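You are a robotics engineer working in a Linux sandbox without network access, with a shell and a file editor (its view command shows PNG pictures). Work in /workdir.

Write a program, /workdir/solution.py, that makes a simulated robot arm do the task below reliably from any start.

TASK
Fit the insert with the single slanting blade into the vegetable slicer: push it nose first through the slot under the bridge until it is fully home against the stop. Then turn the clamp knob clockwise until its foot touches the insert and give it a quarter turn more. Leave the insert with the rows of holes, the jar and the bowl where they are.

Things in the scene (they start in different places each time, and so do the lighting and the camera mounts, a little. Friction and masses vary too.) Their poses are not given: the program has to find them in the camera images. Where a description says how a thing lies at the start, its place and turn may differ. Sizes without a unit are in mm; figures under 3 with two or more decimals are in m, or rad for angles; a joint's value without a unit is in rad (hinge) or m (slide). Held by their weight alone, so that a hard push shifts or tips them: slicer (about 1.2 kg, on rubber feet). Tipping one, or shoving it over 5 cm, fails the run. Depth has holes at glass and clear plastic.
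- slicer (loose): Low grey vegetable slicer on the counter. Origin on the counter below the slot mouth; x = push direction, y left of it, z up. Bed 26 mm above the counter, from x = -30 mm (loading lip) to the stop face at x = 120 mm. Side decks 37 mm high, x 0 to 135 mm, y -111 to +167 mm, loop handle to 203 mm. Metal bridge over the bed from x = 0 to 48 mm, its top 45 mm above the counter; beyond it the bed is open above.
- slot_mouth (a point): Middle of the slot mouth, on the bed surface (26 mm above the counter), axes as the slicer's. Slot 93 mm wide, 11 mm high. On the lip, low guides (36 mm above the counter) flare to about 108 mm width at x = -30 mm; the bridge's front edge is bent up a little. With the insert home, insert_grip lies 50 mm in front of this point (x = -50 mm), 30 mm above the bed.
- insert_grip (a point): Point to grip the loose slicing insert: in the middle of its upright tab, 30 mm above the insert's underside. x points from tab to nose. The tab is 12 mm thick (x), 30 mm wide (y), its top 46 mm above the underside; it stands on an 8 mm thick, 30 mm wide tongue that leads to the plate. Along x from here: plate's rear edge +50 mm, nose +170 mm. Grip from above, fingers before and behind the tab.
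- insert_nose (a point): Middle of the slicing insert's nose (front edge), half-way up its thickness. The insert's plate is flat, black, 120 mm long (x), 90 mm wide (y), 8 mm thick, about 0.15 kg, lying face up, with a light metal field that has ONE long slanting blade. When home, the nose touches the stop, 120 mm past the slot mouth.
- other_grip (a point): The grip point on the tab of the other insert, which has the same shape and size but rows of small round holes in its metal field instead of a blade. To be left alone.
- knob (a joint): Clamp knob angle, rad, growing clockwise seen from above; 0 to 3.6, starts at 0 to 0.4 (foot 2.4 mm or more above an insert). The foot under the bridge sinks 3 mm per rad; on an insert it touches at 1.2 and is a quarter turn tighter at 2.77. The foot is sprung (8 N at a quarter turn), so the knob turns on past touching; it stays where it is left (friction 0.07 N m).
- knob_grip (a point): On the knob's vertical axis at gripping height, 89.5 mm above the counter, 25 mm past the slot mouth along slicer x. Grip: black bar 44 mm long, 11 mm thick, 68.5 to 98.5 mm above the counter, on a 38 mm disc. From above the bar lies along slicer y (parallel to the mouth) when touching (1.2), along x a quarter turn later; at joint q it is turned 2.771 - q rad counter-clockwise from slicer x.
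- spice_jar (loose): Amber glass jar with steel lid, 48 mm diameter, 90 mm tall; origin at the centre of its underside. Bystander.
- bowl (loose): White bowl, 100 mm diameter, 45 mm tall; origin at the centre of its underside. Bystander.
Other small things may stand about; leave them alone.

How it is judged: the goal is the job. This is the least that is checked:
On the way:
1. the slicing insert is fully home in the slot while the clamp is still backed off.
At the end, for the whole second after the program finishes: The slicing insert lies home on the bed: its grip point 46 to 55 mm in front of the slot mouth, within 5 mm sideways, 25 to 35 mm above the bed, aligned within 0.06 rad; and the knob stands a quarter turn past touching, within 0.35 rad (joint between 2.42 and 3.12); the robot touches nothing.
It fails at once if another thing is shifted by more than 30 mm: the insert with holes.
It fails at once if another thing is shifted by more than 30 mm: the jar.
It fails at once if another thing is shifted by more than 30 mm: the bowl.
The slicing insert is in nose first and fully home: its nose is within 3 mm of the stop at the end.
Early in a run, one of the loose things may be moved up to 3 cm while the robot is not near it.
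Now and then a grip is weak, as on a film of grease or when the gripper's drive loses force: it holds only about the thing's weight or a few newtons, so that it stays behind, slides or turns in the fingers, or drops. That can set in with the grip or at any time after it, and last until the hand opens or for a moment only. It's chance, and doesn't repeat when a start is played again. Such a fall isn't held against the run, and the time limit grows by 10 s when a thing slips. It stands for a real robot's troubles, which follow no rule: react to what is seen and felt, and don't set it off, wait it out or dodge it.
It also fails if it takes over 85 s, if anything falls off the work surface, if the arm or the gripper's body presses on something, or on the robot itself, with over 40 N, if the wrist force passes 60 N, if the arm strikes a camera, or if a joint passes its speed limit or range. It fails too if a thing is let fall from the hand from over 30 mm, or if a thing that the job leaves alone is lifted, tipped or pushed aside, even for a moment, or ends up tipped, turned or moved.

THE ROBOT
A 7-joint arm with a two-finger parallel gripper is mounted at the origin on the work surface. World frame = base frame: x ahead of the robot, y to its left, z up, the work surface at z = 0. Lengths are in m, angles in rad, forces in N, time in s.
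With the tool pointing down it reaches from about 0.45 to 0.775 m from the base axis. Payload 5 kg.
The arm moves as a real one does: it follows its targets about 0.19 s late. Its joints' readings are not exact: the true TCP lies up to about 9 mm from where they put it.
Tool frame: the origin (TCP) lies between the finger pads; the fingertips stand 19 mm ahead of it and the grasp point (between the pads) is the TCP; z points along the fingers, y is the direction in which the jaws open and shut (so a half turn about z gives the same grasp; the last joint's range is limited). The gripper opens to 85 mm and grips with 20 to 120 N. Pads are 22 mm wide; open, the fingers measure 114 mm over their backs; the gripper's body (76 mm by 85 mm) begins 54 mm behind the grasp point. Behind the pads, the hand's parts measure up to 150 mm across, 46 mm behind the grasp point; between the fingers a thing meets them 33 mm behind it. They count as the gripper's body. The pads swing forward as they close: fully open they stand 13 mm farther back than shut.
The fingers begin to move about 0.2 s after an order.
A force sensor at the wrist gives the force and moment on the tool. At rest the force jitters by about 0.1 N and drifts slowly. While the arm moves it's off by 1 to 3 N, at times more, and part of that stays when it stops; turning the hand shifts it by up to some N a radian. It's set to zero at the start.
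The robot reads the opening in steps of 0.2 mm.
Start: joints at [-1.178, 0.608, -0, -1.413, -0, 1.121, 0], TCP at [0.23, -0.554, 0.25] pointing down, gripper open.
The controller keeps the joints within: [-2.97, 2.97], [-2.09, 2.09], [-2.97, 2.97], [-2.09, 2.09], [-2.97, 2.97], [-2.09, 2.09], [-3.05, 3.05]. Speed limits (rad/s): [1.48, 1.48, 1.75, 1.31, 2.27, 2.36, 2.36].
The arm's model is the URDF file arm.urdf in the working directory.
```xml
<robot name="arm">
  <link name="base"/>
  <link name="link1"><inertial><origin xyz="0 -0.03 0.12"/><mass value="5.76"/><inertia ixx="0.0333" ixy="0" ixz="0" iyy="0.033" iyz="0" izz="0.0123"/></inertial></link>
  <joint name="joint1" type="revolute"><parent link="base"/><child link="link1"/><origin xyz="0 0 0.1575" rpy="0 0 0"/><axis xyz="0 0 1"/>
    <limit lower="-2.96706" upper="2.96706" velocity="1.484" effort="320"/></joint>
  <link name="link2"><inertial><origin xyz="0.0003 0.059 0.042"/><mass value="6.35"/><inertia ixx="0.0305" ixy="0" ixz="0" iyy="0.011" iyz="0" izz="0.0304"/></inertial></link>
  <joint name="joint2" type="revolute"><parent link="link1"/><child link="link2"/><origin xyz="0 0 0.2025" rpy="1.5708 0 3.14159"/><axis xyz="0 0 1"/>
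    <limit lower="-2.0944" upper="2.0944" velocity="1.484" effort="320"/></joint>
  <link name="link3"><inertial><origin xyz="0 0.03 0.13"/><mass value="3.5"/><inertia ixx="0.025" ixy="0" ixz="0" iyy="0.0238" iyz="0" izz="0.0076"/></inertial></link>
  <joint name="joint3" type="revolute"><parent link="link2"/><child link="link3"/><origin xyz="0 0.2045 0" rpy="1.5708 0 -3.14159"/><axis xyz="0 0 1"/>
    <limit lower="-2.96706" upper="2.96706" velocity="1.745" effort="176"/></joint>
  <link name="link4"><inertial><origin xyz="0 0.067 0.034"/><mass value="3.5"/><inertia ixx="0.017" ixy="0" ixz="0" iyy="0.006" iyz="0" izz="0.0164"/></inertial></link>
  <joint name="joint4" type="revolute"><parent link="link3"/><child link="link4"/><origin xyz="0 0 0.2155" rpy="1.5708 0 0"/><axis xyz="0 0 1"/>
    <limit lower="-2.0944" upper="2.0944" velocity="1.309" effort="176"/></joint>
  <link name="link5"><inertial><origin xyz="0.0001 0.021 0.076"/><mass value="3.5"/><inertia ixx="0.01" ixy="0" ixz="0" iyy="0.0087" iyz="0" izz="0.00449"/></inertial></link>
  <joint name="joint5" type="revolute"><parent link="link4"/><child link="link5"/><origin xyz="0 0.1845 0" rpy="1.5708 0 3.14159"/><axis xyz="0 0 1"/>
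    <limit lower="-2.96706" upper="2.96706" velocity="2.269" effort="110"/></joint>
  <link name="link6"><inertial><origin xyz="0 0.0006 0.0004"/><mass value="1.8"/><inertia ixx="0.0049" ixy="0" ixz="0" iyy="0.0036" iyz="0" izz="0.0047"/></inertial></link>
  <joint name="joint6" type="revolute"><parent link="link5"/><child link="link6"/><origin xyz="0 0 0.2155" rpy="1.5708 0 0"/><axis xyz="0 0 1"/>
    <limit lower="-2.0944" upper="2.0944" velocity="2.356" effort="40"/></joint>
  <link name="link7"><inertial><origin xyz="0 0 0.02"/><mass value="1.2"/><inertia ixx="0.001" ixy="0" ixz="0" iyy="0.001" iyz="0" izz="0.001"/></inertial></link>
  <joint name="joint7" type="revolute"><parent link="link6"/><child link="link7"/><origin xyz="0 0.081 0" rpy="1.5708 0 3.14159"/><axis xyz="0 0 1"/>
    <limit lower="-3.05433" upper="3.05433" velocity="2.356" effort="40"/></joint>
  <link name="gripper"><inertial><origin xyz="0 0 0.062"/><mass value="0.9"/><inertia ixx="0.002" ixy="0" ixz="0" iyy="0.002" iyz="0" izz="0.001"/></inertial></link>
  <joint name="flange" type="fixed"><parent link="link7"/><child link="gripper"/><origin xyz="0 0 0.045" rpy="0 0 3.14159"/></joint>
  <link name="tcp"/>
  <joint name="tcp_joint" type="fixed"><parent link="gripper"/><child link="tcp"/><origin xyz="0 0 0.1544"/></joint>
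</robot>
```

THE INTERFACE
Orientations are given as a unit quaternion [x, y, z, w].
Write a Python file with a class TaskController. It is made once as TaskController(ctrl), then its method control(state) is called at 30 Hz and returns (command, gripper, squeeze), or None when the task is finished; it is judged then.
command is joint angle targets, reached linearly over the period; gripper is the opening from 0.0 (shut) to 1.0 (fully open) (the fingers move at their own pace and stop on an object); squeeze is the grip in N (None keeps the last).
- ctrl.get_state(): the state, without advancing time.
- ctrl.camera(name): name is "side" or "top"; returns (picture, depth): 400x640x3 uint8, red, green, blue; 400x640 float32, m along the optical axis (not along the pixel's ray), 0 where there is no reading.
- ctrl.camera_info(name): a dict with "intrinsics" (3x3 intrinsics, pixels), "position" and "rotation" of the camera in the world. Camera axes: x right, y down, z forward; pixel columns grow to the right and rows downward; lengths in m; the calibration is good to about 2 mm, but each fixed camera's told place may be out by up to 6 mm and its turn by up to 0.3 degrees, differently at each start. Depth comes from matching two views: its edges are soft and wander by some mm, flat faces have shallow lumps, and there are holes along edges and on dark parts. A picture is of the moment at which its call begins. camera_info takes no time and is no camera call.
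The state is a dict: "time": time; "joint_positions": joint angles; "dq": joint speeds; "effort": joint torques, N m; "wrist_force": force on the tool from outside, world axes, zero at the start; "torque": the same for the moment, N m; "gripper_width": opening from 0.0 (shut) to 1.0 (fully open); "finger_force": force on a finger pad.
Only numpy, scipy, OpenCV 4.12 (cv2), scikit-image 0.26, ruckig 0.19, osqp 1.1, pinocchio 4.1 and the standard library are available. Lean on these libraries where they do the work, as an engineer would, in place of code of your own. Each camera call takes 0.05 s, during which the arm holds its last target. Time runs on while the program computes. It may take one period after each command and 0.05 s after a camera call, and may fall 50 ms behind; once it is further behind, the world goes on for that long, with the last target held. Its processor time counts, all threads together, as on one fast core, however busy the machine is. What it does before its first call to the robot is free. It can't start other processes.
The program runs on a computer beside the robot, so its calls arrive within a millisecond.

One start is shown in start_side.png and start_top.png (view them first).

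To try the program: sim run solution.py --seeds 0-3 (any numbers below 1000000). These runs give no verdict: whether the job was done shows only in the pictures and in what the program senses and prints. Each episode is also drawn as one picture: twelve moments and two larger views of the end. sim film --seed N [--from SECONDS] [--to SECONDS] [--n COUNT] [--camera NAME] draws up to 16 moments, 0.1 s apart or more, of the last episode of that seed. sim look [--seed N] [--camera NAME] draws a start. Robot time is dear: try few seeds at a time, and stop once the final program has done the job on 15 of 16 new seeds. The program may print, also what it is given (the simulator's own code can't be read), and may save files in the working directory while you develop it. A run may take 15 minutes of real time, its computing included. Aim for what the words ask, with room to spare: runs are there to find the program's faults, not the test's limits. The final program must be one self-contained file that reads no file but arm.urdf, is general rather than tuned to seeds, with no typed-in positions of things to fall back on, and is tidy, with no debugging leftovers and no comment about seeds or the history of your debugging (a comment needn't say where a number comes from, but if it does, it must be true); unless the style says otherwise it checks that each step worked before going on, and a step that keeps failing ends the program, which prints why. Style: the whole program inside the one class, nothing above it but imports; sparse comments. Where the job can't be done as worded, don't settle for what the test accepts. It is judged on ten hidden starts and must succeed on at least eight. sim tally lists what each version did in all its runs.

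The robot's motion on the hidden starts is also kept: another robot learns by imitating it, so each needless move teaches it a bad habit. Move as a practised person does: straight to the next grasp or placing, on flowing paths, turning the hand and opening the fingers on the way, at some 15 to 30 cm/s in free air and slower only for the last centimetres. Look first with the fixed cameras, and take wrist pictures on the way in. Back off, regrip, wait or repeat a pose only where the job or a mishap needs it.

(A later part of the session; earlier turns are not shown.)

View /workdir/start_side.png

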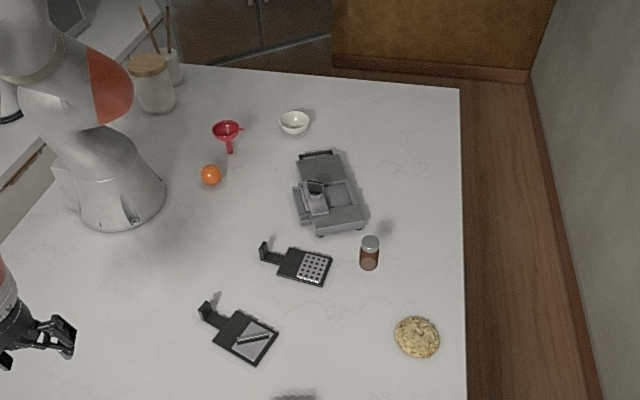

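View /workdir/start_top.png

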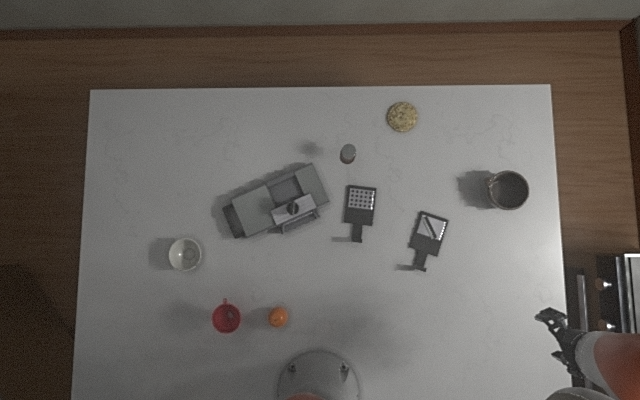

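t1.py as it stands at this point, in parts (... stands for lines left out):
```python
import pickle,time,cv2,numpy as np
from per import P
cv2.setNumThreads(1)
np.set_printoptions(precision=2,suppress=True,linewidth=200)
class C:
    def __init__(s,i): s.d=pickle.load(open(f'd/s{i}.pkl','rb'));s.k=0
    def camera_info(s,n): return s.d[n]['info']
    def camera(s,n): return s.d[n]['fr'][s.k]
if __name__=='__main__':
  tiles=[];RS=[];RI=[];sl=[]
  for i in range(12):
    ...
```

```bash
cd /workdir; cat > solution.py <<'E'
from collections import deque
from types import SimpleNamespace

import cv2
import numpy as np
import pinocchio as pin
from scipy.optimize import least_squares
from scipy.spatial import cKDTree
from scipy.spatial.transform import Rotation


class TaskController:
    """Slides the blade insert into the slicer and tightens the clamp knob.

    Frames are 4x4 with z up. An insert's origin is on its underside below the tab;
    the hand's is the TCP, with x along the direction in which the jaws move.
    """

    class Mishap(Exception):
        pass

    DT = 1 / 30
    SPEED, TURN_RATE = 0.18, 1.0  # averages over a stroke
    STROKE = 0.085
    TOOL_AXES = np.array([[0.0, 1, 0], [1, 0, 0], [0, 0, -1]])
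    SHOULDER, WRIST, MIN_REACH = np.array([0, 0, 0.36]), 0.2804, 0.425
    FLANGE, BODY_RADIUS = 0.1544, 0.0375

    NOSE, TAB, TAB_GRIP = 0.170, 0.012, 0.035
    BED, HOME, ENTRY = 0.026, -0.050, -0.188
    KNOB_X, KNOB_GRIP, BAR, KNOB_GOAL = 0.025, 0.094, 0.011, 2.771

    # Edges as x0, y0, x1, y1, bottom, top; the darker side is on the left of the line.
    FIELD_EDGES = np.array([
        [160.5, 34, 160.5, -34, 8, 8], [104, 37, 157, 37, 8, 8],
        [45, 15, 14, 15, 0, 8], [14, -15, 45, -15, 0, 8]]) / 1000
    INSERT_EDGES = np.vstack([FIELD_EDGES, np.array([
        [170, -42, 170, 42, 0, 8], [167, 45, 53, 45, 0, 8], [53, -45, 167, -45, 0, 8],
        [50, 42, 50, 20, 0, 8], [50, -20, 50, -42, 0, 8]]) / 1000])
    SEATED_EDGES = np.vstack([FIELD_EDGES, [[0.170, -0.03, 0.170, 0.042, 0.008, 0.008]]])
    SLICER_EDGES = np.array([
        [135, -105, 135, 160, 37, 37], [115, 203, 20, 203, 20, 28], [0.5, -45, 0.5, 45, 45, 45],
        [48, -22, 48, -42, 45, 45], [44, -66, 5, -66, 45, 45],
        [120, -40, 120, 40, 37, 37], [115, 46, 58, 46, 37, 37], [48, 42, 48, 22, 45, 45],
        [58, -46.5, 115, -46.5, 37, 37], [5, 66, 44, 66, 45, 45], [20, 164, 115, 164, 37, 37],
        [4, 72, 4, 160, 37, 37], [4, -105, 4, -72, 37, 37]]) / 1000
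    SLICER_SIDE_EDGES = SLICER_EDGES[:8]

    # How far a fit may stray from its first guess: x, y, z, roll, pitch, yaw.
    FLAT = np.array([0.02, 0.02, 1e-5, 1e-5, 1e-5, 0.2])
    HELD = np.array([0.01, 0.01, 0.001, 0.005, 0.002, 0.05])
    FREE = np.array([0.02, 0.02, 0.004, 0.04, 0.04, 0.2])

    def __init__(self, ctrl):
        self.model = pin.buildModelFromUrdf("arm.urdf")
        self.data = self.model.createData()
        self.tcp = self.model.getFrameId("tcp")
        self.ctrl = ctrl
        self.cameras = {name: self._camera(name) for name in ("top", "side")}
        self.state = ctrl.get_state()
        self.q = np.array(self.state["joint_positions"], float)
        self.hand = self._fk(self.q)
        # x, y, z, yaw, pitch, roll, and how far ahead of the TCP the hand pivots when it leans
        self.pose = np.r_[self.hand[:3, 3], self._yaw(self.hand), 0, 0, 0]
        self.start = self.pose.copy()
        self.velocity = np.zeros(7)
        self.strokes = []
        self.opening, self.squeeze = self.STROKE, 60.0
        self.hand_error = np.zeros(3)
        self.forces = deque(maxlen=8)
        self.sensor_offset, self.force_zero = np.zeros(3), np.zeros(3)
        self.grasp = None
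        self.knob = 0.2
        self.job = self._job()

    def control(self, state):
        self.state = state
        self.hand = self._fk(state["joint_positions"])
        self.forces.append(state["wrist_force"] - self.hand[:3, :3] @ self.sensor_offset)
        before = self.pose.copy()
        try:
            next(self.job)
        except StopIteration:
            return None
        except self.Mishap as why:
            print(f"Stopped: {why}")
            return None
        for s in self.strokes:
            self.pose += s.delta * (self._ease(s.t + self.DT, s.T) - self._ease(s.t, s.T))
            s.t += self.DT
        self.strokes = [s for s in self.strokes if s.t < s.T]
        self.velocity = (self.pose - before) / self.DT
        self.q = self._ik(self.pose)
        return self.q.copy(), self.opening / self.STROKE, self.squeeze

    # ---- the job

    def _job(self):
        self._survey()
        yield from self._attempt(self._load, self._recover_insert, 5)
        yield from self._attempt(self._clamp, self._recover_knob, 4)
        print("Done: the insert is home and the clamp is tight.")

    def _attempt(self, step, recover, tries):
        for left in reversed(range(tries)):
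            try:
                return (yield from step())
            except self.Mishap as why:
                print(f"{self.state['time']:.1f} s: {why}")
                yield from self._brake()
                yield from recover()
                if not left:
                    raise self.Mishap(f"{why} (gave up after {tries} tries)")

    def _load(self):
        yield from self._pick()
        if not self._in_slot(self.insert):
            yield from self._carry()
        yield from self._push()
        yield from self._cross_to_knob()

    def _pick(self):
        def target():
            grip = self.insert @ self._frame(0, 0, self.TAB_GRIP)
            return self._pose_for(grip, self.hand_error, yaw)

        grip = self.insert[:3, 3]
        swing = self._wrap(self._yaw(self.slicer) - self._yaw(self.insert))
        swing -= self._bearing(self.slicer[:3, 3]) - self._bearing(grip)
        yaw = self._choose_yaw(grip, self._yaw(self.insert), swing, prefer=-np.pi / 2)
        self.opening = 0.022 if self._in_slot(self.insert) else 0.045
        self._go(target() + self._up(0.05))
        yield from self._run(until=0.4)
        views = self._look()
        self._locate_hand(views[1])
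        self.insert = self._locate_insert(views, self.insert)
        shift = np.linalg.norm((target() - self._goal())[:2])
        self._go(target() + self._up(0.05), 0.45 + 8 * shift)
        self._go(target(), 0.8, delay=10 * shift)
        self._tare()
        yield from self._run(self._check_clear)

        self.opening, self.squeeze = 0.0, 60.0
        yield from self._pause(0.2)
        self._calibrate_force()
        views = self._look()
        self._locate_slicer(views)
        yield from self._close_on(self.TAB, "tab")
        self.grasp = self._held_estimate()
        self.picked_from = self.pose.copy()

    def _carry(self):
        def target(height):
            entry = self.slicer @ self._frame(self.ENTRY, 0, height)
            pose = self._pose_for(entry @ np.linalg.inv(self.grasp), 0, yaw)
            pose[6] = self.NOSE * np.sign(self.grasp[0, 0])
            return pose

        yaw = self.pose[3] + self._wrap(self._yaw(self.slicer) - self._yaw(self.insert))
        lifted = target(0.0)
        route = np.linspace(self.pose, lifted, 25)
        height = max(0.055, self.insert[2, 3] + 0.025, *(self._height_under(route) + 0.024))
        lifted[[0, 1, 3]] = self.pose[[0, 1, 3]]
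        self._go(lifted + self._up(height), 0.8)
        self._go(target(height), delay=0.45)
        yield from self._run(self._check_grip, until=self._time_left() - 0.8)
        self._locate_held(self._look(("side",)), refine=False)
        yield from self._run(self._check_grip, until=0.25)

        views = self._look()
        self._locate_slicer(views)
        self._locate_held(views)
        self._locate_hand(views[1])
        shift = np.linalg.norm((target(height) - self._goal())[:2])
        self._go(target(height), 0.4 + 10 * shift)
        self._go(target(self.BED + 0.0015), 0.55 + 6 * (height - self.BED), delay=12 * shift)
        yield from self._run(self._check_grip, until=0.1)

    def _push(self):
        self._tare()
        for _ in range(3):
            yield from self._slide()
            gap = self._gap_to_stop(self._look(("side",))[0])
            if gap < 0.0015:
                return
            if gap > 0.006:
                yield from self._realign()
        raise self.Mishap("the insert does not go home")

    def _slide(self):
        axes, speed, blocked = self.slicer[:3, :3], 0.0, 0
        while blocked < 2:
            self._check_grip()
            sent = self._in_slicer(self._matrix(self._goal()) @ self.grasp)[0, 3]
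            gap = self.HOME - self._in_slicer(self.hand @ self.grasp)[0, 3]
            if gap < -0.004:
                break
            force = self._force() @ axes
            blocked = blocked + 1 if -force[0] > (2.8 if gap < 0.003 else 6.0) else 0
            entering = 0.03 + 2.5 * max(0.0, sent + self.NOSE - 0.004)
            arriving = 0.009 + 3.5 * max(0.0, self.HOME - sent - 0.002)
            speed = min(speed + 0.2 * self.DT, entering, arriving, 0.09)
            give = self._deadband(force[1:], 1.2) * [0.0015, 0.0008]
            self.pose[:3] += axes @ np.r_[speed, give] * self.DT
            yield
        self.pose[:3] -= axes[:, 0] * ((self.pose[:3] - self.hand[:3, 3]) @ axes[:, 0] - 0.0004)
        yield

    def _realign(self):
        self._go(self.pose - np.r_[0.012 * self.slicer[:3, 0], 0, 0, 0, 0], 0.6)
        yield from self._run(self._check_grip)
        yield from self._pause(0.2)
        views = self._look()
        self._locate_slicer(views)
        self._locate_held(views)
        depth = self._in_slicer(self.hand @ self.grasp)[0, 3]
        lined_up = self.slicer @ self._frame(depth, 0, self.BED + 0.001) @ np.linalg.inv(self.grasp)
        self._go(np.r_[self._pose_for(lined_up, 0, self.pose[3])[:6], self.pose[6]], 0.6)
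        yield from self._run(self._check_grip)

    def _cross_to_knob(self):
        # Opened wide down here, the finger links would reach the knob.
        yield from self._release(0.024)
        above = self._knob_pose() + self._up(0.036)
        self._go(self.pose + self._up(above[2] - self.pose[2]), 0.8)
        self._go(above, max(0.9, self._duration(above)), delay=0.4)
        yield from self._pause(0.5)
        self.opening = 0.034
        yield from self._run(until=0.2)
        side, = self._look(("side",))
        self._locate_hand(side)
        if self._gap_to_stop(side) > 0.002:
            raise self.Mishap("the insert is not home after letting go")

    def _clamp(self):
        grip = self._knob_pose()
        far = self._duration(grip + self._up(0.036)) > 0.5
        if self.pose[2] > grip[2] + 0.01:
            self._go(grip + self._up(0.036), None if far else 0.35)
            yield from self._run(until=0.4)
        self._go(grip, 0.65)
        self._tare()
        yield from self._run(self._check_clear)
        self.opening, self.squeeze = 0.0, 40.0
        yield from self._pause(0.25)
        self._tare()
        yield from self._close_on(self.BAR, "knob")

        end = self._goal()
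        end[3] = self._yaw(self.slicer) + np.pi / 2
        end[3] += np.pi * np.round((grip[3] - (self.KNOB_GOAL - self.knob) - end[3]) / np.pi)
        self._go(end, 0.5 + abs(end[3] - grip[3]) / 1.25)
        yield from self._run(lambda: self._follow_knob(end[3]))
        yield from self._pause(0.2, lambda: self._follow_knob(end[3]))

        yield from self._release(0.034)
        self._go(self.pose + self._up(0.055), 0.7)
        yield from self._run()
        side, = self._look(("side",))
        self._gap_to_stop(side)
        self.knob = self._read_knob([side], self.knob, np.pi / 2)
        if abs(self.knob - self.KNOB_GOAL) > 0.22:
            raise self.Mishap(f"the knob stands at {self.knob:.2f} rad")

    def _follow_knob(self, end_yaw):
        if abs(self._width() - self.BAR) > 0.003:
            raise self.Mishap("the knob slips in the fingers")
        if abs(self.state["torque"][2]) > 1.0 or np.linalg.norm(self._force()) > 30:
            raise self.Mishap("the knob binds")
        lag = self._wrap(self._yaw(self.hand) - self.pose[3])
        self.knob = self.KNOB_GOAL - (self.pose[3] + lag - end_yaw)
        self.pose[:2] += 0.0012 * self._deadband(self._force()[:2], 1.5) * self.DT

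    def _knob_pose(self):
        yaw = self._yaw(self.slicer) + self.KNOB_GOAL - self.knob + np.pi / 2
        grip = self.slicer @ self._frame(self.KNOB_X, 0, self.KNOB_GRIP)
        yaw = self._choose_yaw(grip[:3, 3], yaw, self.knob - self.KNOB_GOAL)
        return np.r_[grip[:3, 3] - self.hand_error, yaw, 0, 0, 0]

    # ---- gripping and recovery

    def _width(self):
        return self.state["gripper_width"] * self.STROKE

    def _close_on(self, thickness, name):
        steady, last = 0, self._width()
        for _ in range(40):
            yield
            stopped = abs(self._width() - last) < 0.0003 and self.state["finger_force"] > 0.5
            steady, last = steady + 1 if stopped else 0, self._width()
            if steady >= 2 and abs(last - thickness) < 0.0025:
                return
        raise self.Mishap(f"the fingers did not close on the {name}")

    def _release(self, opening):
        self.opening, self.grasp = opening, None
        for _ in range(30):
            yield
            if self._width() > min(opening - 0.003, 0.017) and self.state["finger_force"] < 1:
                return
        raise self.Mishap("the fingers did not open")

    def _check_grip(self):
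        if abs(self._width() - self.TAB) > 0.003:
            raise self.Mishap("the insert slips in the fingers")
        if np.linalg.norm(self._force()) > 25:
            raise self.Mishap("the insert is caught on something")

    def _check_clear(self):
        if self._force()[2] > 9:
            raise self.Mishap("the fingers landed on something")

    def _recover_insert(self):
        yield from self._pause(0.25)
        if self.grasp is not None and self._width() > 0.004:
            if not self._in_slot(self.hand @ self.grasp):
                yield from self._set_down()
        near_knob = self._in_slicer(self.hand)[0, 3] > self.HOME - 0.03
        yield from self._release(max(self._width(), 0.024 if near_knob else 0.045))
        views = None
        for height in (max(self.pose[2], self.insert[2, 3] + 0.09), 0.2, None):
            rest = self.pose + self._up(height - self.pose[2]) if height else self.start
            self._go(rest)
            yield from self._run()
            views = self._look()
            try:
                self._locate_slicer(views)
                self.insert = self._locate_insert(views, self.insert, window=None)
                return
            except self.Mishap:
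                if height is None:
                    raise

    def _set_down(self):
        here = self.pose.copy()
        route = np.linspace(here, np.r_[self.picked_from[:4], 0, 0, here[6]], 15)
        free = self._height_under(route) == 0
        free[-1] = True
        spot = route[free.argmax()]
        spot[2] = here[2]
        if free.argmax() and np.linalg.norm((spot - here)[:2]) > 0.005:
            raised = max(0.0, self._height_under(route).max() + 0.03 + self.TAB_GRIP - here[2])
            self._go(here + self._up(raised))
            self._go(spot + self._up(raised), delay=0.3 if raised else 0)
            yield from self._run(until=0.2)
            if self._width() < 0.004:
                return
        self._tare()
        spot[2] = self.TAB_GRIP - self.hand_error[2]
        self._go(spot, 0.5 + 16 * abs(self._goal()[2] - spot[2]))
        while self.strokes and self._width() > 0.004:
            if self._force()[2] > 6:
                self.strokes.clear()
                self.pose[2] = self.hand[2, 3]
            yield
        yield from self._brake()
        self.insert = self._frame(*(self.pose[:2] + self.hand_error[:2]), 0,
                                  self._yaw(self._matrix(self.pose) @ self.grasp))

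    def _recover_knob(self):
        yield from self._release(max(self._width(), 0.034))
        above = self._knob_pose()[2] + 0.05
        if self.pose[2] < above - 0.005:
            self._go(self.pose + self._up(above - self.pose[2]))
            yield from self._run()
        side, = self._look(("side",))
        self._locate_hand(side)
        self._gap_to_stop(side)
        self.knob = self._read_knob([side], self.knob - 0.2, 1.0)

    # ---- force sensing

    def _force(self):
        return np.mean(list(self.forces)[-2:], axis=0) - self.force_zero

    def _tare(self):
        self.force_zero = np.median(self.forces, axis=0)

    def _calibrate_force(self):
        """The sensor has an offset that turns with the hand; two headings reveal it."""
        turned = (self.hand - self._matrix(self.start))[:2, :2]
        if np.linalg.det(turned) > 1:
            reading = np.mean(self.forces, axis=0) + self.hand[:3, :3] @ self.sensor_offset
            self.sensor_offset[:2] = np.linalg.solve(turned, reading[:2])
            self.forces.clear()
            self.forces.append(reading - self.hand[:3, :3] @ self.sensor_offset)
        self._tare()

    @staticmethod
    def _deadband(value, band):
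        return value - np.clip(value, -band, band)

    # ---- motion: overlapping minimum-jerk strokes

    @staticmethod
    def _ease(t, duration):
        s = min(max(t / duration, 0.0), 1.0)
        return s ** 3 * (10 - 15 * s + 6 * s * s)

    @staticmethod
    def _up(height):
        return np.array([0, 0, height, 0, 0, 0, 0])

    def _goal(self):
        return self.pose + sum(s.delta * (1 - self._ease(s.t, s.T)) for s in self.strokes)

    def _time_left(self):
        return max((s.T - s.t for s in self.strokes), default=0.0)

    def _duration(self, pose):
        here = self._goal()
        twist = pose[3] - here[3] - (self._bearing(pose) - self._bearing(here))
        travel = np.linalg.norm((pose - here)[:3])
        return max(travel / self.SPEED, 2.8 * travel ** 0.5, abs(twist) / self.TURN_RATE, 0.3)

    def _go(self, pose, duration=None, delay=0.0):
        duration = duration or self._duration(pose)
        self.strokes.append(SimpleNamespace(delta=pose - self._goal(), t=-delay, T=duration))

    def _run(self, check=None, until=0.0):
        while self._time_left() > max(until, 0.0):
            if check:
                check()
            yield

    def _pause(self, seconds, check=None):
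        for _ in range(round(seconds / self.DT)):
            if check:
                check()
            yield

    def _brake(self):
        self.strokes.clear()
        if np.linalg.norm(self._force()) > 9:
            self.pose[:3] = self.hand[:3, 3]
            yield
        elif abs(self.velocity).max() > 0.005:
            velocity = self.velocity.copy()
            for share in np.linspace(0.85, 0, 7):
                self.pose += share * velocity * self.DT
                yield

    def _choose_yaw(self, position, yaw, swing, prefer=None):
        """Of the half-turn twins of a grasp, one that lets the last joint swing on afterwards."""
        straight = self._bearing(position) - np.pi / 2
        first = self._wrap(straight - yaw) + np.pi * np.arange(-1, 2)
        last = first - swing
        excess = np.maximum(np.maximum(abs(first), abs(last)) - 2.98, 0)
        detour = abs(first - self.q[6]) + (0 if prefer is None else 1.5 * abs(last - prefer))
        return straight - np.clip(first[np.argmin(detour + 30 * excess)], -2.98, 2.98)

    def _pose_for(self, frame, error, near_yaw):
        if np.cos(self._yaw(frame) - near_yaw) < 0:
            frame = frame @ self._frame(0, 0, 0, np.pi)
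        yaw, pitch, roll = Rotation.from_matrix(frame[:3, :3]).as_euler("ZYX")
        return np.r_[frame[:3, 3] - error, near_yaw + self._wrap(yaw - near_yaw), pitch, roll, 0]

    def _fk(self, q):
        pin.framesForwardKinematics(self.model, self.data, np.asarray(q, float))
        frame = self.data.oMf[self.tcp].homogeneous.copy()
        frame[:3, :3] = frame[:3, :3] @ self.TOOL_AXES.T
        return frame

    def _ik(self, pose):
        frame = self._matrix(pose)
        R, p = frame[:3, :3], frame[:3, 3]
        # Close to the base the elbow runs out of travel, so the wrist leans outwards.
        short = self.MIN_REACH - np.linalg.norm(p + self.WRIST * R[:, 2] - self.SHOULDER)
        if short > 0:
            axis = np.array([-p[1], p[0], 0]) / np.hypot(p[0], p[1])
            lean = Rotation.from_rotvec(axis * short / self.WRIST).as_matrix()
            arm = pose[6] * R[:, 0]
            R, p = lean @ R, p + arm - lean @ arm
        goal, q, used = pin.SE3(R @ self.TOOL_AXES, p.copy()), self.q.copy(), [0, 1, 3, 4, 5, 6]
        for _ in range(3):
            J = pin.computeFrameJacobian(self.model, self.data, q, self.tcp)[:, used]
            pin.framesForwardKinematics(self.model, self.data, q)
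            error = pin.log6(self.data.oMf[self.tcp].actInv(goal)).vector
            q[used] += np.linalg.solve(J.T @ J + 1e-5 * np.eye(6), J.T @ error)
        limit = self.model.upperPositionLimit - 0.02
        step = np.clip(q, -limit, limit) - self.q
        return self.q + step / max(1.0, abs(step / (0.88 * self.model.velocityLimit * self.DT)).max())

    # ---- geometry

    @staticmethod
    def _frame(x, y, z, yaw=0.0):
        c, s = np.cos(yaw), np.sin(yaw)
        return np.array([[c, -s, 0, x], [s, c, 0, y], [0, 0, 1, z], [0, 0, 0, 1]])

    @staticmethod
    def _matrix(pose):
        frame = np.eye(4)
        frame[:3, :3], frame[:3, 3] = Rotation.from_euler("ZYX", pose[3:6]).as_matrix(), pose[:3]
        return frame

    @staticmethod
    def _apply(frame, points):
        return np.asarray(points) @ frame[:3, :3].T + frame[:3, 3]

    @staticmethod
    def _yaw(frame):
        return np.arctan2(frame[1, 0], frame[0, 0])

    @staticmethod
    def _bearing(position):
        return np.arctan2(position[1], position[0])

    @staticmethod
    def _wrap(angle):
        return (angle + np.pi) % (2 * np.pi) - np.pi

    @staticmethod
    def _grid(xs, ys, z):
        X, Y = np.meshgrid(xs, ys, indexing="ij")
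        return np.dstack([X, Y, np.full(X.shape, z)])

    def _in_slicer(self, frame):
        return np.linalg.inv(self.slicer) @ frame

    def _in_slot(self, insert):
        local = self._in_slicer(insert)
        nose = self._apply(local, [self.NOSE, 0, 0])
        return (0.002 < nose[0] < 0.13 and abs(nose[1]) < 0.012 and abs(nose[2] - self.BED) < 0.007
                and abs(local[2, 3] - self.BED) < 0.012)

    def _footprint(self, z=0.0):
        plate = self._grid(np.linspace(0.05, 0.17, 13), np.linspace(-0.045, 0.045, 10), z)
        tongue = self._grid(np.linspace(-0.02, 0.04, 7), np.linspace(-0.015, 0.015, 4), z)
        return np.vstack([plate.reshape(-1, 3), tongue.reshape(-1, 3)])

    def _height_under(self, poses):
        """Tallest thing below the held insert at each pose, allowing for things being nudged."""
        heights = np.zeros(len(poses))
        for points, margin in ((self.clutter, 0.035), (self._apply(self.slicer, self.slicer_points), 0.01)):
            tree = cKDTree(self._footprint()[:, :2])
            for i, pose in enumerate(poses):
                insert = self._matrix(pose) @ self.grasp
                flat = self._frame(*insert[:2, 3], 0, self._yaw(insert))
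                local = self._apply(np.linalg.inv(flat), points)
                local = local[(abs(local[:, :2] - [0.075, 0]) < [0.135, 0.085]).all(1)]
                near = tree.query(local[:, :2])[0] < margin
                heights[i] = local[near, 2].max(initial=heights[i])
        return heights

    # ---- cameras

    def _camera(self, name):
        info = self.ctrl.camera_info(name)
        K = np.asarray(info["intrinsics"], float)
        v, u = np.mgrid[:400, :640]
        rays = np.dstack([(u - K[0, 2]) / K[0, 0], (v - K[1, 2]) / K[1, 1], np.ones(u.shape)])
        return SimpleNamespace(name=name, K=K, rays=rays, p=np.array(info["position"], float),
                               R=Rotation.from_quat(info["rotation"]).as_matrix())

    def _look(self, names=("top", "side")):
        views = []
        for name in names:
            hand = self._fk(self.ctrl.get_state()["joint_positions"])
            picture, depth = self.ctrl.camera(name)
            grey = cv2.cvtColor(picture, cv2.COLOR_RGB2GRAY).astype(np.float32)
            views.append(SimpleNamespace(cam=self.cameras[name], grey=grey, depth=depth, hand=hand))
        return views

    @staticmethod
    def _project(cam, points):
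        local = (points - cam.p) @ cam.R
        return local[..., :2] / local[..., 2:] * np.diag(cam.K)[:2] + cam.K[:2, 2], local[..., 2]

    @staticmethod
    def _sample(image, uv, mode=cv2.INTER_LINEAR):
        where = np.asarray(uv, np.float32).reshape(-1, uv.shape[-2], 2)
        return cv2.remap(image, where, None, mode).reshape(uv.shape[:-1])

    def _rectify(self, view, frame, grid):
        return self._sample(view.grey, self._project(view.cam, self._apply(frame, grid))[0])

    def _cloud(self, view, around=None, radius=0.0, step=1):
        window = np.s_[::step, ::step]
        if around is not None:
            uv, z = self._project(view.cam, np.asarray(around))
            (u0, v0), (u1, v1) = (np.maximum(uv + k * radius * view.cam.K[0, 0] / z, 0).astype(int)
                                  for k in (-1, 1))
            window = np.s_[v0:v1:step, u0:u1:step]
        depth = view.depth[window]
        return (view.cam.rays[window][depth > 0] * depth[depth > 0, None]) @ view.cam.R.T + view.cam.p

    @staticmethod
    def _plane(points, guess, bands):
        A = np.c_[points[:, :2], np.ones(len(points))]
        for band in bands:
            on = abs(points[:, 2] - A @ guess) < band
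            if on.sum() > 10:
                guess = np.linalg.lstsq(A[on], points[on, 2], rcond=None)[0]
        return guess

    def _level(self, view):
        cam = view.cam
        plane = self._plane(self._cloud(view, step=3), np.zeros(3), (0.02, 0.008, 0.006))
        cam.R = Rotation.from_rotvec([-plane[1], plane[0], 0]).as_matrix() @ cam.R
        cam.p[2] -= plane @ [*cam.p[:2], 1]

    def _fit_edges(self, views, edges, frame, sigma, reaches=(3.5, 2.5, 1.5, 1.5)):
        """Moves a frame until its edges lie on the pictures'; also gives the share that matched."""
        counts = np.maximum(2, np.hypot(*(edges[:, 2:4] - edges[:, :2]).T) / 0.004).astype(int)
        rows = np.repeat(edges, counts, axis=0)
        t = np.concatenate([np.linspace(0, 1, n) for n in counts])[:, None]
        xy = rows[:, :2] * (1 - t) + rows[:, 2:4] * t
        along = np.c_[rows[:, 2:4] - rows[:, :2], 0 * t]
        along /= np.linalg.norm(along, axis=1, keepdims=True)
        outward = np.c_[along[:, 1], -along[:, 0]]
        prior, total = np.diag(sigma ** -2.0), np.zeros(6)
        for reach in reaches:
            H, g, matched, visible = prior.copy(), -prior @ total, 0, 0
            steps = np.arange(-reach - 0.5, reach + 0.51, 0.25)
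            for view in views:
                cam, placed = view.cam, frame
                if getattr(view, "carrier", None) is not None:
                    placed = view.carrier @ frame
                eye = (cam.p - placed[:3, 3]) @ placed[:3, :3]
                facing = ((eye[:2] - xy) * outward).sum(1) > 0
                local = np.c_[xy, np.where(facing, rows[:, 4], rows[:, 5])]
                points = self._apply(placed, local)
                uv, z = self._project(cam, points)
                tangent = self._project(cam, self._apply(placed, local + 0.001 * along))[0] - uv
                tangent /= np.linalg.norm(tangent, axis=1, keepdims=True)
                normal = np.c_[-tangent[:, 1], tangent[:, 0]]
                line = uv[:, None] + normal[:, None] * steps[:, None]
                profile = sum(self._sample(view.grey, line + k * tangent[:, None]) for k in (-1, 0, 1)) / 3
                slope, offsets = profile[:, 4:] - profile[:, :-4], steps[2:-2]
                peak = slope.max(1)
                crest = np.maximum(slope - 0.6 * peak[:, None], 0) + 1e-9
                crest *= abs(offsets - offsets[slope.argmax(1), None]) < 1.1
                error = crest @ offsets / crest.sum(1)
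                depth = self._sample(view.depth, line[:, [0, len(steps) // 2, -1]], cv2.INTER_NEAREST)
                unhidden = (depth > 0).any(1) & ~((depth > 0) & (depth < z[:, None] - 0.035)).any(1)
                found = unhidden & (peak > 6)
                towards = -(normal * ((points - cam.p) @ cam.R)[:, :2]).sum(1) / z
                shift = np.c_[normal, towards] * (cam.K[0, 0] / z)[:, None] @ cam.R.T @ placed[:3, :3]
                J = np.c_[shift, np.cross(local, shift)]
                weight = 4 * found * np.minimum(peak / 20, 1) / (1 + (error / (0.3 * reach)) ** 2)
                H += J.T @ (weight[:, None] * J)
                g += J.T @ (weight * error)
                matched += (found & (abs(error) < 0.8)).sum()
                visible += unhidden.sum()
            step = np.linalg.solve(H, g)
            total += step
            frame = frame @ pin.exp6(step).homogeneous
        return frame, matched / max(visible, 0.4 * len(xy))

    @staticmethod
    def _match(image, draw, half, cell, angles, method):
        """Best score over the angles, and that angle, for a drawn template at each place."""
        axis = np.arange(-half, half + cell / 2, cell)
        X, Y = np.meshgrid(axis, axis, indexing="ij")
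        scores = []
        for a in angles:
            template = draw(np.cos(a) * X + np.sin(a) * Y, np.cos(a) * Y - np.sin(a) * X)
            template = cv2.GaussianBlur(template.astype(np.float32), (0, 0), 0.7)
            scores.append(cv2.matchTemplate(image, template - template.mean(), method))
        return np.max(scores, axis=0), np.asarray(angles)[np.argmax(scores, axis=0)]

    # ---- finding things

    def _survey(self):
        top, side = views = self._look()
        for view in views:
            self._level(view)
        self.slicer = self._search_slicer(top)
        inserts = [f for f in self._search_inserts(top, None) if self._fit_edges(
            [top], self.INSERT_EDGES, f, self.FLAT, (1.5,))[1] > 0.6]
        blades = [self._blade_score(top, f) for f in inserts]
        if max(blades, default=0) < 0.3:
            raise self.Mishap("no insert with a slanting blade is in sight")
        self.insert = inserts[int(np.argmax(blades))]
        self._register(side, inserts)
        self.knob = float(np.clip(self._read_knob(views, 0.2, 0.4), 0, 0.4))

        top.depth = cv2.medianBlur(top.depth, 3)
        points = self._cloud(top, step=2)
        points = points[(points[:, 2] > 0.018) & (points[:, 2] < 0.2)]
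        local = self._apply(np.linalg.inv(self.slicer), points)
        on_slicer = (abs(local[:, :2] - [0.052, 0.046]) < [0.09, 0.165]).all(1)
        on_tab = np.linalg.norm(points[:, :2] - self.insert[:2, 3], axis=1) < 0.028
        plates = [self._apply(f, self._footprint(0.008)) for f in inserts if f is not self.insert]
        self.slicer_points = local[on_slicer]
        self.clutter = np.vstack([points[~on_slicer & ~on_tab], *plates])

    def _register(self, side, inserts):
        """Shifts and turns the side camera so that it agrees with the top one."""
        things = [(f, self.INSERT_EDGES, [0.11, 0, 0]) for f in inserts]
        things.append((self.slicer, self.SLICER_SIDE_EDGES, [0.06, 0, 0]))
        for reaches in ((6, 5, 4, 3, 2, 1.5), (2, 1.5, 1.5)):
            pairs = []
            for frame, edges, centre in things:
                seen, quality = self._fit_edges([side], edges, frame, self.FLAT, reaches)
                if quality > 0.65:
                    pairs.append([complex(*self._apply(f, centre)[:2]) for f in (seen, frame)])
            if not pairs:
                raise self.Mishap("the side camera does not see what the top one sees")
            seen, known = np.array(pairs).T
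            turn = np.angle(np.vdot(seen - seen.mean(), known - known.mean()) + 0.005)
            shift = known.mean() - seen.mean() * np.exp(1j * turn)
            fix = self._frame(shift.real, shift.imag, 0, turn)
            side.cam.R, side.cam.p = fix[:3, :3] @ side.cam.R, self._apply(fix, side.cam.p)

    @staticmethod
    def _draw_slicer(x, y):
        x, y = x + 0.055, y + 0.04
        height = 0.037 * ((abs(x - 0.0675) < 0.0675) & (abs(y - 0.028) < 0.139))
        height[(abs(x - 0.045) < 0.075) & (abs(y) < 0.05)] = 0.026
        height[(abs(x + 0.015) < 0.015) & (abs(abs(y) - 0.055) < 0.005)] = 0.036
        height[(abs(x - 0.024) < 0.024) & (abs(y) < 0.066)] = 0.045
        height[np.hypot(x - 0.025, y) < 0.019] = 0.07
        return height

    def _search_slicer(self, view, near=None):
        cell, half, to_centre = 0.006, 0.18, self._frame(0.055, 0.04, 0)
        if near is None:
            low, shape, angles = np.array([0.15, -0.6]), (150, 225), np.arange(72) * np.pi / 36
            points = self._cloud(view)
        else:
            centre = (near @ to_centre)[:3, 3]
            low, shape = centre[:2] - 0.228, (77, 77)
            angles = self._yaw(near) + np.arange(-4, 5) * np.pi / 45
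            points = self._cloud(view, centre, 0.25)
        cells = np.rint((points[:, :2] - low) / cell).astype(int)
        keep = ((cells >= 0) & (cells < shape)).all(1) & (abs(points[:, 2] - 0.045) < 0.065)
        points, index = points[keep], np.ravel_multi_index(cells[keep].T, shape)
        sums, counts = (np.bincount(index, w, np.prod(shape)) for w in (points[:, 2].clip(0, 0.07), None))
        heights = ((sums + 0.001) / (counts + 0.1)).reshape(shape).astype(np.float32)
        score, angle = self._match(heights, self._draw_slicer, half, cell, angles, cv2.TM_CCOEFF_NORMED)
        best = np.unravel_index(score.argmax(), score.shape)
        centre = self._fit_heights(points, self._frame(*(low + np.array(best) * cell + half), 0, angle[best]))
        frame, quality = self._fit_edges([view], self._slicer_edges(view), centre @ np.linalg.inv(to_centre),
                                         self.FLAT, (1.5, 1.5, 1.5))
        if quality < 0.5:
            raise self.Mishap("the slicer is not in sight")
        return frame

    def _fit_heights(self, points, centre):
        cell = 0.002
        axis = np.arange(-0.2, 0.2, cell)
        drawn = self._draw_slicer(*np.meshgrid(axis, axis, indexing="ij")).astype(np.float32)
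        drawn = cv2.GaussianBlur(drawn, (0, 0), 1.5)
        maps = drawn, *np.gradient(drawn, cell)
        local = self._apply(np.linalg.inv(centre), points)
        points = points[(abs(local) < [0.11, 0.18, 0.08]).all(1)][:30000]
        for _ in range(7):
            local = self._apply(np.linalg.inv(centre), points)
            height, dx, dy = (self._sample(m, (local[:, 1::-1] + 0.2) / cell) for m in maps)
            error = height - local[:, 2]
            J = np.c_[dx, dy, dy * local[:, 0] - dx * local[:, 1]]
            weighted = J.T / (1 + (error / 0.008) ** 2)
            step = np.linalg.solve(weighted @ J + 1e-6 * np.eye(3), weighted @ error)
            centre = centre @ self._frame(step[0], step[1], 0, step[2])
        return centre

    def _slicer_edges(self, view):
        return self.SLICER_EDGES if view.cam.name == "top" else self.SLICER_SIDE_EDGES

    def _locate_slicer(self, views):
        for view in views:
            frame, quality = self._fit_edges([view], self._slicer_edges(view), self.slicer,
                                             self.FLAT, (1.5, 1.5, 1.5))
            try:
                self.slicer = frame if quality > 0.72 else self._search_slicer(view, self.slicer)
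                return
            except self.Mishap:
                if view is views[-1]:
                    raise

    @staticmethod
    def _draw_insert(x, y):
        plate = (abs(x - 0.025) < 0.06) & (abs(y) < 0.045)
        tongue = (abs(x + 0.063) < 0.028) & (abs(y) < 0.015)
        field = (abs(x - 0.046) < 0.031) & (abs(y) < 0.038)
        return 1.0 - (plate | tongue) + 0.7 * field

    def _search_inserts(self, view, near, window=0.05, z=0.0, count=4):
        """Places that look like an insert lying flat at height z, best first."""
        cell, half, to_centre = 0.005, 0.11, self._frame(0.085, 0, 0)
        if near is None:
            xs, ys, angles = np.arange(0.2, 0.95, cell), np.arange(-0.65, 0.6, cell), np.arange(48)
            angles = angles * np.pi / 24
        else:
            span = np.arange(-half - window, half + window, cell)
            xs, ys = (span + c for c in (near @ to_centre)[:2, 3])
            angles = self._yaw(near) + np.arange(-4, 5) * np.pi / 30
        image = self._rectify(view, np.eye(4), self._grid(xs, ys, z + 0.008))
        counter = cv2.medianBlur(image.astype(np.uint8), 61).clip(20)
        image = np.minimum(image / counter, 1).astype(np.float32)
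        score, angle = self._match(image, self._draw_insert, half, cell, angles, cv2.TM_CCOEFF)
        found = []
        for _ in range(count):
            i, j = np.unravel_index(score.argmax(), score.shape)
            frame = self._frame(xs[i] + half, ys[j] + half, z, angle[i, j]) @ np.linalg.inv(to_centre)
            found.append(self._fit_edges([view], self.INSERT_EDGES, frame, self.FLAT)[0])
            cv2.circle(score, (int(j), int(i)), 12, -1e6, -1)
        return found

    def _blade_score(self, view, frame):
        grid = self._grid(np.arange(0.105, 0.156, 0.002), np.arange(-0.031, 0.032, 0.002), 0.008)
        field = self._rectify(view, frame, grid)
        stripe = abs(grid[..., 0] - 0.1315 - grid[..., 1]) < 0.005
        return -np.corrcoef(field.ravel() + 1e-6 * stripe.ravel(), stripe.ravel())[0, 1]

    def _settle(self, view, frame):
        """Slides a flat guess along the lines of sight onto the surface that the depth shows."""
        cam = view.cam
        grid = self._grid(np.linspace(0.06, 0.16, 25), np.linspace(-0.035, 0.035, 18), 0.008)
        guess = self._apply(frame, grid.reshape(-1, 3))
        uv, z = self._project(cam, guess)
        depth = self._sample(view.depth, uv, cv2.INTER_NEAREST)
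        points = (cam.p + (guess - cam.p) * (depth / z)[:, None])[abs(depth - z) < 0.12]
        if len(points) < 100:
            return frame
        plane = self._plane(points, np.array([0, 0, np.median(points[:, 2])]), (0.025, 0.01, 0.006))
        normal = np.array([-plane[0], -plane[1], 1])
        rays = self._apply(frame, [[0.06, 0, 0.008], [0.16, 0, 0.008]]) - cam.p
        rear, front = cam.p + rays * ((plane[2] - normal @ cam.p) / (rays @ normal))[:, None]
        x, up = (v / np.linalg.norm(v) for v in (front - rear, normal))
        settled = np.eye(4)
        settled[:3, :3], settled[:3, 3] = np.c_[x, np.cross(up, x), up], (rear + front) / 2
        return settled @ self._frame(-0.11, 0, -0.008)

    def _insert_guesses(self, views, last, window):
        yield last
        for view in views[::-1]:
            yield from self._search_inserts(view, last, z=last[2, 3], count=1)
        if window is None:
            for view in views[::-1]:
                for frame in self._search_inserts(view, None):
                    yield frame
                    yield self._settle(view, frame)

    def _locate_insert(self, views, last, window=0.05):
        if window is None or self._in_slot(last):
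            seated = self._search_slot(views[-1])
            if seated is not None:
                return seated
        for guess in self._insert_guesses(views, last, window):
            on_counter = abs(guess[2, 3]) < 1e-3 and guess[2, 2] > 0.9999
            frame, quality = self._fit_edges(views, self.INSERT_EDGES, guess,
                                             self.FLAT if on_counter else self.FREE)
            if quality > (0.75 if on_counter else 0.6) and frame[2, 2] > 0.85:
                if max(self._blade_score(view, frame) for view in views) > 0.35:
                    return frame
        raise self.Mishap("the blade insert is not in sight")

    def _search_slot(self, view):
        """The insert's frame if it lies on the bed with its nose in the slot."""
        best, best_quality = None, 0.6
        for depth in np.arange(self.HOME, -self.NOSE, -0.008):
            guess = self.slicer @ self._frame(depth, 0, self.BED)
            frame, quality = self._fit_edges([view], self.SEATED_EDGES if depth > -0.07 else
                                             self.INSERT_EDGES[[2, 3, 7, 8]], guess, self.FLAT)
            if quality > best_quality and self._in_slot(frame):
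                best, best_quality = frame, quality
        return best

    def _held_estimate(self):
        """The insert's frame in the hand's, once the jaws have squared and centred the tab."""
        true_hand = self.hand.copy()
        true_hand[:3, 3] += self.hand_error
        before = np.linalg.inv(true_hand) @ self.insert
        held = self._frame(0, *before[1:3, 3], 0.0 if before[0, 0] > 0 else np.pi)
        return np.linalg.inv(self.hand) @ true_hand @ held

    def _locate_held(self, views, refine=True):
        for view in views:
            view.carrier = view.hand
        for sigma in (self.HELD, self.FREE):
            grasp, quality = self._fit_edges(views, self.INSERT_EDGES, self.grasp, sigma)
            if quality > 0.7:
                break
        for view in views:
            view.carrier = None
        change = np.linalg.inv(self.grasp) @ grasp
        if quality < 0.5 or abs(change[2, 3]) > 0.008 or change[2, 2] < np.cos(0.1):
            raise self.Mishap("the insert has moved in the fingers")
        if refine:
            self.grasp = grasp

    def _gap_to_stop(self, view):
        self._locate_slicer([view])
        expected = self.HOME
        if self.grasp is not None:
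            expected = min(self._in_slicer(view.hand @ self.grasp)[0, 3], self.HOME)
        guess = self.slicer @ self._frame(expected, 0, self.BED)
        frame, quality = self._fit_edges([view], self.SEATED_EDGES, guess, self.FLAT, (2, 1.5, 1.5))
        if quality < 0.6 or expected < self.HOME - 0.02:
            frame = self._search_slot(view)
        if frame is None:
            return np.inf
        self.insert = frame
        if self.grasp is not None:
            along = self.slicer[:3, 0]
            slip = (frame - view.hand @ self.grasp)[:3, 3] @ along
            self.grasp[:3, 3] += slip * along @ view.hand[:3, :3]
        return self.HOME - self._in_slicer(frame)[0, 3]

    def _locate_hand(self, view):
        """Where the gripper's round body really is, relative to what the joints say."""
        hand, cam = view.hand, view.cam
        points = self._cloud(view, self._apply(hand, [0, 0, 0.13]), 0.06)
        local = self._apply(np.linalg.inv(hand), points) - self.hand_error @ hand[:3, :3]
        eye = ((cam.p - hand[:3, 3]) @ hand[:3, :3])[:2]
        eye /= np.linalg.norm(eye)
        body = local[(abs(local[:, 2] - 0.13) < 0.015) & (abs(local[:, :2] @ [-eye[1], eye[0]]) < 0.028)
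                     & (np.hypot(*local[:, :2].T) < 0.06), :2]
        if len(body) < 60:
            return
        centre = least_squares(lambda c: np.hypot(*(body - c).T) - self.BODY_RADIUS, np.zeros(2),
                               loss="cauchy", f_scale=0.003, max_nfev=15).x
        error = self.hand_error + hand[:3, :2] @ centre
        # The height comes from the line where the light flange meets the black body.
        around, rises = self._bearing(eye) + np.linspace(-0.6, 0.6, 15), np.arange(-0.014, 0.0141, 0.001)
        A, Z = np.meshgrid(around, self.FLANGE + rises)
        rim = self._apply(hand, np.dstack([0.04 * np.cos(A), 0.04 * np.sin(A), Z])) + [*error[:2], 0]
        profile = self._sample(view.grey, self._project(cam, rim)[0]).mean(1)
        dark, light = profile.min(), np.median(profile[-5:])
        if light > 1.6 * dark:
            above = np.flatnonzero(profile < (dark + light) / 2)
            error[2] = rises[above[above < len(rises) - 3].max(initial=0)]
        if np.linalg.norm(error) < 0.025:
            self.hand_error = error

    def _read_knob(self, views, around, spread):
        """Knob angle whose outline best matches the dark shape in the pictures."""
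        zoom, size = 3, 40
        angles = around + np.arange(-spread, spread + 0.01, 0.04)
        bar = np.array([[x, y, z] for x in (-0.022, 0.022) for y in (-0.0055, 0.0055) for z in (0.0685, 0.0985)])
        ring = np.arange(20) * np.pi / 10
        disc = np.array([[0.019 * np.cos(a), 0.019 * np.sin(a), z] for a in ring for z in (0.062, 0.0685)])
        axis, scores = self.slicer @ self._frame(self.KNOB_X, 0, 0), np.zeros(len(angles))
        for view in views:
            corner = self._project(view.cam, self._apply(axis, [0, 0, 0.08]))[0] - size / 2
            pixels = np.dstack(np.meshgrid(*[np.arange(size * zoom) / zoom] * 2)) + corner
            patch = self._sample(view.grey, pixels)
            patch = -np.minimum(patch, np.percentile(patch, 35))
            for k, angle in enumerate(angles):
                mask = np.zeros_like(patch)
                for part in (disc, self._apply(self._frame(0, 0, 0, self.KNOB_GOAL - angle), bar)):
                    uv = (self._project(view.cam, self._apply(axis, part))[0] - corner) * zoom * 16
                    cv2.fillConvexPoly(mask, cv2.convexHull(uv.astype(np.int32)), 1.0, shift=4)
                crop = np.s_[24:-24, 24:-24]
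                template = cv2.GaussianBlur(mask, (0, 0), 1.5)[27:-27, 27:-27]
                scores[k] += cv2.matchTemplate(patch[crop], template, cv2.TM_CCOEFF_NORMED).max()
        return angles[scores.argmax()]
E
cat > t4.py <<'E'
import pickle,time,cv2,numpy as np,sys
from solution import TaskController as TC
cv2.setNumThreads(1)
np.set_printoptions(precision=1,suppress=True,linewidth=200)
class C:
    def __init__(s,i): s.d=pickle.load(open(f'd/s{i}.pkl','rb'));s.k=0;s.pic=None
    def camera_info(s,n): return s.d[n]['info']
    def camera(s,n): return s.d[n]['fr'][s.k] if s.pic is None else s.pic[n]
    def get_state(s): return s.d['state'] if s.pic is None else dict(joint_positions=s.pic['q'])
f=lambda T:np.r_[T[:3,3]*1e3,TC._yaw(T)*1e3,np.arcsin(-T[2,0])*1e3,np.arcsin(T[2,1])*1e3]
if __name__=='__main__':
  for i in range(12):
    c=C(i);p=TC(c);t=time.time();p._survey();t=time.time()-t;c.k=1;vs=p._look();S=p.slicer.copy()
    t0=time.time();k=[p._read_knob([v],.2,np.pi/2) for v in vs];t0=time.time()-t0
    p._locate_slicer(vs[1:])
    print(i,'t %.2f'%t,'knob %.2f %.2f %.2f (%.3f)'%(p.knob,*k,t0),'side S',f(np.linalg.inv(S)@p.slicer)[:4],'blade',['%.2f'%p._blade_score(v,p.insert) for v in vs],'I',f(np.linalg.inv(p.insert)@p._fit_edges(vs[1:],p.INSERT_EDGES,p.insert,p.FLAT)[0])[:4], p._search_slot(vs[1]) is None)
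  for y,i in ((0,2),(1,1),(2,0)):
    c=C(i);p=TC(c);p._survey();d=pickle.load(open(f'd/y{y}.pkl','rb'));print('run',y)
    for k,pic in d['pics'].items():
        if k=='0':continue
        c.pic=pic;vs=p._look();p.hand=vs[0].hand;t=time.time();p._locate_hand(vs[1]);s=''
        if k in('hover','low'): p.insert=p._locate_insert(vs,p.insert);s=f(p.insert)
        if k=='closed': p._locate_slicer(vs);p.grasp=p._held_estimate();s=f(p.grasp),f(p.slicer)
        if k in('closed','pre','touch'): p._locate_slicer(vs);p._locate_held(vs);s=s,f(p.grasp),f(p._in_slicer(p.hand@p.grasp))
        if k=='up':p.grasp=None
        if k in('home','up','overknob','turned','end'): s='gap %.1f'%(1e3*p._gap_to_stop(vs[1])),'knob %.2f'%p._read_knob(vs[1:],1.5,np.pi/2),f(p._in_slicer(p.insert))
        print('  %-8s %.3f'%(k,time.time()-t),p.hand_error*1e3,s)
E
python t4.py
```

```text
0 t 0.54 knob 0.28 -0.01 0.35 (0.195) side S [-0.1 -1.5  0.   7.4] blade ['0.62', '0.56'] I [ 0.5 -0.6 -0.   7.7] True
1 t 0.59 knob 0.08 0.07 -0.05 (0.233) side S [-0.2 -0.6 -0.   3.6] blade ['0.58', '0.63'] I [ 0.1 -0.6 -0.   3.8] True
2 t 0.49 knob 0.40 0.19 0.47 (0.171) side S [-0.4 -2.2  0.   8.5] blade ['0.65', '0.41'] I [-0.4  1.3 -0.   4.3] True
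3 t 0.43 knob 0.28 -0.01 0.39 (0.169) side S [-0.6 -2.6 -0.   7.4] blade ['0.54', '0.33'] I [-0.7  0.8 -0.   4. ] True
4 t 0.40 knob 0.40 0.31 0.75 (0.170) side S [-0.2 -0.7  0.   0.1] blade ['0.63', '0.48'] I [ 0.   0.4 -0.   1.9] True
5 t 0.45 knob 0.40 0.47 0.63 (0.167) side S [-0.7 -2.5  0.  22. ] blade ['0.66', '0.50'] I [-0.3  1.2 -0.  -1.7] False
6 t 0.44 knob 0.00 -0.01 -0.17 (0.191) side S [-0.3 -1.3  0.  11.3] blade ['0.69', '0.54'] I [-0.  -0.1 -0.   4.6] True
7 t 0.45 knob 0.24 -0.01 0.39 (0.162) side S [ 0.1 -0.2  0.   6.1] blade ['0.58', '0.61'] I [ 0.  -1.1 -0.   6.2] True
8 t 0.47 knob 0.20 0.03 0.31 (0.216) side S [-0.2 -0.9 -0.   3.8] blade ['0.69', '0.51'] I [-0.1  0.7 -0.  -1.4] True
9 t 0.43 knob 0.20 -1.21 0.43 (0.171) side S [-0.5 -1.8 -0.  22.4] blade ['0.62', '0.62'] I [ 0.2  0.5 -0.  -4.1] False
10 t 0.43 knob 0.40 0.31 0.55 (0.176) side S [-0.  -0.6  0.   9.3] blade ['0.63', '0.55'] I [ 0.  -0.5 -0.   4.7] True
11 t 0.47 knob 0.16 -0.13 0.27 (0.176) side S [0.5 0.6 0.  2.4] blade ['0.70', '0.51'] I [-0.7 -0.9 -0.   8.2] True
run 0
  hover    0.054 [-2.1 -1.4  1. ] [ 467.2 -230.5    0.  -449.4   -0.    -0. ]
  low      0.024 [-1.3  1.5 -2. ] [ 467.6 -229.7    0.  -454.1   -0.    -0. ]
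  closed   0.064 [-2.3  0.3 -1. ] ((array([ -2.2,   1.9, -35.2,   0. ,   0. ,  -0. ]), array([611.3, 196. ,   0. ,  -8.3,   0. ,   0. ])), array([ -3.5,   1.3, -34.6,  -9.7,  -0.5,  -4.4]), array([-143.4, -425.9,    0.6, -449.4,   -1.2,   -4.4]))
  pre      0.020 [-1.  -0.7  1. ] ('', array([ -1.5,  -2.3, -36.3, -12. ,   0.3, -18.2]), array([-192.4,  -29.4,   43.9,   -5. ,    0.6,  -18.3]))
  touch    0.019 [-0.9 -1.2  1. ] ('', array([ -0.3,  -4.1, -33.1,  -3.9,  -2. , -27.8]), array([-195.1,  -14.4,   32.8,  -58.4,   -3.3,  -27.3]))
  home     0.155 [ 0.3 -1.2  2. ] ('gap inf', 'knob 0.37', array([-143.2, -423.2,    0. , -454. ,   -0. ,   -0. ]))
  up       0.164 [-0.7 -1.2  1. ] ('gap 32.3', 'knob 0.37', array([ -82.3,    9.9,   26. , -128.7,   -0. ,   -0. ]))
  overknob 0.174 [ 0.6 -2.9  2. ] ('gap inf', 'knob 0.37', array([ -82.2,    9.8,   26. , -128.2,   -0. ,   -0. ]))
  turned   0.188 [ 1.2 -2.8  2. ] ('gap inf', 'knob 0.37', array([ -82.2,   10. ,   26. , -128.6,    0. ,   -0. ]))
  end      0.192 [ 0.7 -2.6  2. ] ('gap inf', 'knob 0.37', array([ -82.3,   10. ,   26. , -129.6,    0. ,   -0. ]))
run 1
  hover    0.022 [-7.   1.6 -0. ] [ 502.7 -293.    -0.   128.4    0.    -0. ]
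  low      0.022 [-10.3   1.   -1. ] [ 502.7 -292.5   -0.   125.6    0.    -0. ]
  closed   0.028 [-7.8  1.6 -0. ] ((array([ -7.5,   0.9, -35.2,  -0. ,   0. ,  -0. ]), array([618. , 112.9,  -0. , 425.2,   0. ,  -0. ])), array([ -9. ,   0.3, -35.2,  -1.1,   0.3,  -7.2]), array([-280.8, -319.8,   -0. , -296.6,   -0.1,   -7.4]))
  pre      0.021 [-8.3  2.2  1. ] ('', array([ -7. ,   0.5, -35.1, -18.9,   0.2, -15.9]), array([-183.2,    0.9,   45. ,  -20.4,    0.4,  -15.9]))
  touch    0.026 [-6.3  1.1  3. ] ('', array([ -6.7,  -0.6, -33.7,  -6.7,  -0.4, -24.2]), array([-184.4,   -1. ,   27. ,   11.3,   -0.8,  -24.4]))
  home     0.134 [-5.1  1.3  1. ] ('gap -1.4', 'knob 0.69', array([-48.6,   4.5,  26. ,  -8.3,   0. ,  -0. ]))
  up       0.096 [-5.9 -0.3  3. ] ('gap -1.3', 'knob 0.53', array([-48.7,   2.6,  26. ,   2.4,  -0. ,   0. ]))
  overknob 0.104 [-6.4  2.2 -0. ] ('gap -1.2', 'knob 1.09', array([-48.8,   2.7,  26. ,   2.8,  -0. ,   0. ]))
  turned   0.112 [-5.3 -0.5  2. ] ('gap -1.3', 'knob 2.45', array([-48.7,   2.2,  26. ,   8.7,  -0. ,  -0. ]))
  end      0.124 [-4.7  2.6 -0. ] ('gap -1.3', 'knob 2.45', array([-48.7,   2.8,  26. ,   3.6,  -0. ,   0. ]))
run 2
  hover    0.021 [ 0.2  2.5 -0. ] [ 392.2 -269.7   -0.   153.4    0.    -0. ]
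  low      0.019 [0.3 1.9 1. ] [ 392.2 -269.6   -0.   153.2    0.    -0. ]
  closed   0.031 [-0.6  2.2 -0. ] ((array([ -0.3,  -0.3, -35.1,   0. ,   0. ,   0. ]), array([594.8, 156.9,  -0. , -47.8,   0. ,  -0. ])), array([ -2.8,  -0. , -35.4, -14.4,  -0.5,  -9. ]), array([-184.8, -435.8,   -0.2,  179.7,   -1. ,   -9.4]))
  pre      0.027 [ 2.7 -1.3  1. ] ('', array([  0.2,  -7.7, -36.8, -11.5,   0.1, -24.1]), array([-181.5,   -8.6,   43.3,   13.9,    0.3,  -24.2]))
  touch    0.025 [ 2. -1.  1.] ('', array([  0.7,  -9.6, -35. ,  -3.9,  -1.2, -35.6]), array([-183.8,   -0.9,   26.9,   -7.3,   -1.5,  -35.4]))
  home     0.155 [ 0.1 -3.5  1. ] ('gap 0.9', 'knob 0.33', array([-50.9,   3.8,  26. ,  -7.4,   0. ,  -0. ]))
  up       0.111 [ 2.9 -4.7  2. ] ('gap 1.1', 'knob 0.33', array([-51.1,   2.2,  26. ,  -1.2,  -0. ,  -0. ]))
  overknob 0.111 [ 1.6 -2.2 -0. ] ('gap 1.0', 'knob 0.33', array([-51. ,   1.9,  26. ,   1.2,  -0. ,  -0. ]))
  turned   0.095 [ 0.2 -3.1  1. ] ('gap 2.3', 'knob 0.21', array([-52.3,   3.2,  26. ,  -6.4,  -0. ,   0. ]))
  end      0.102 [ 2.  -2.6 -0. ] ('gap 2.0', 'knob 2.57', array([-52. ,   3.2,  26. ,  -5. ,  -0. ,  -0. ]))
```

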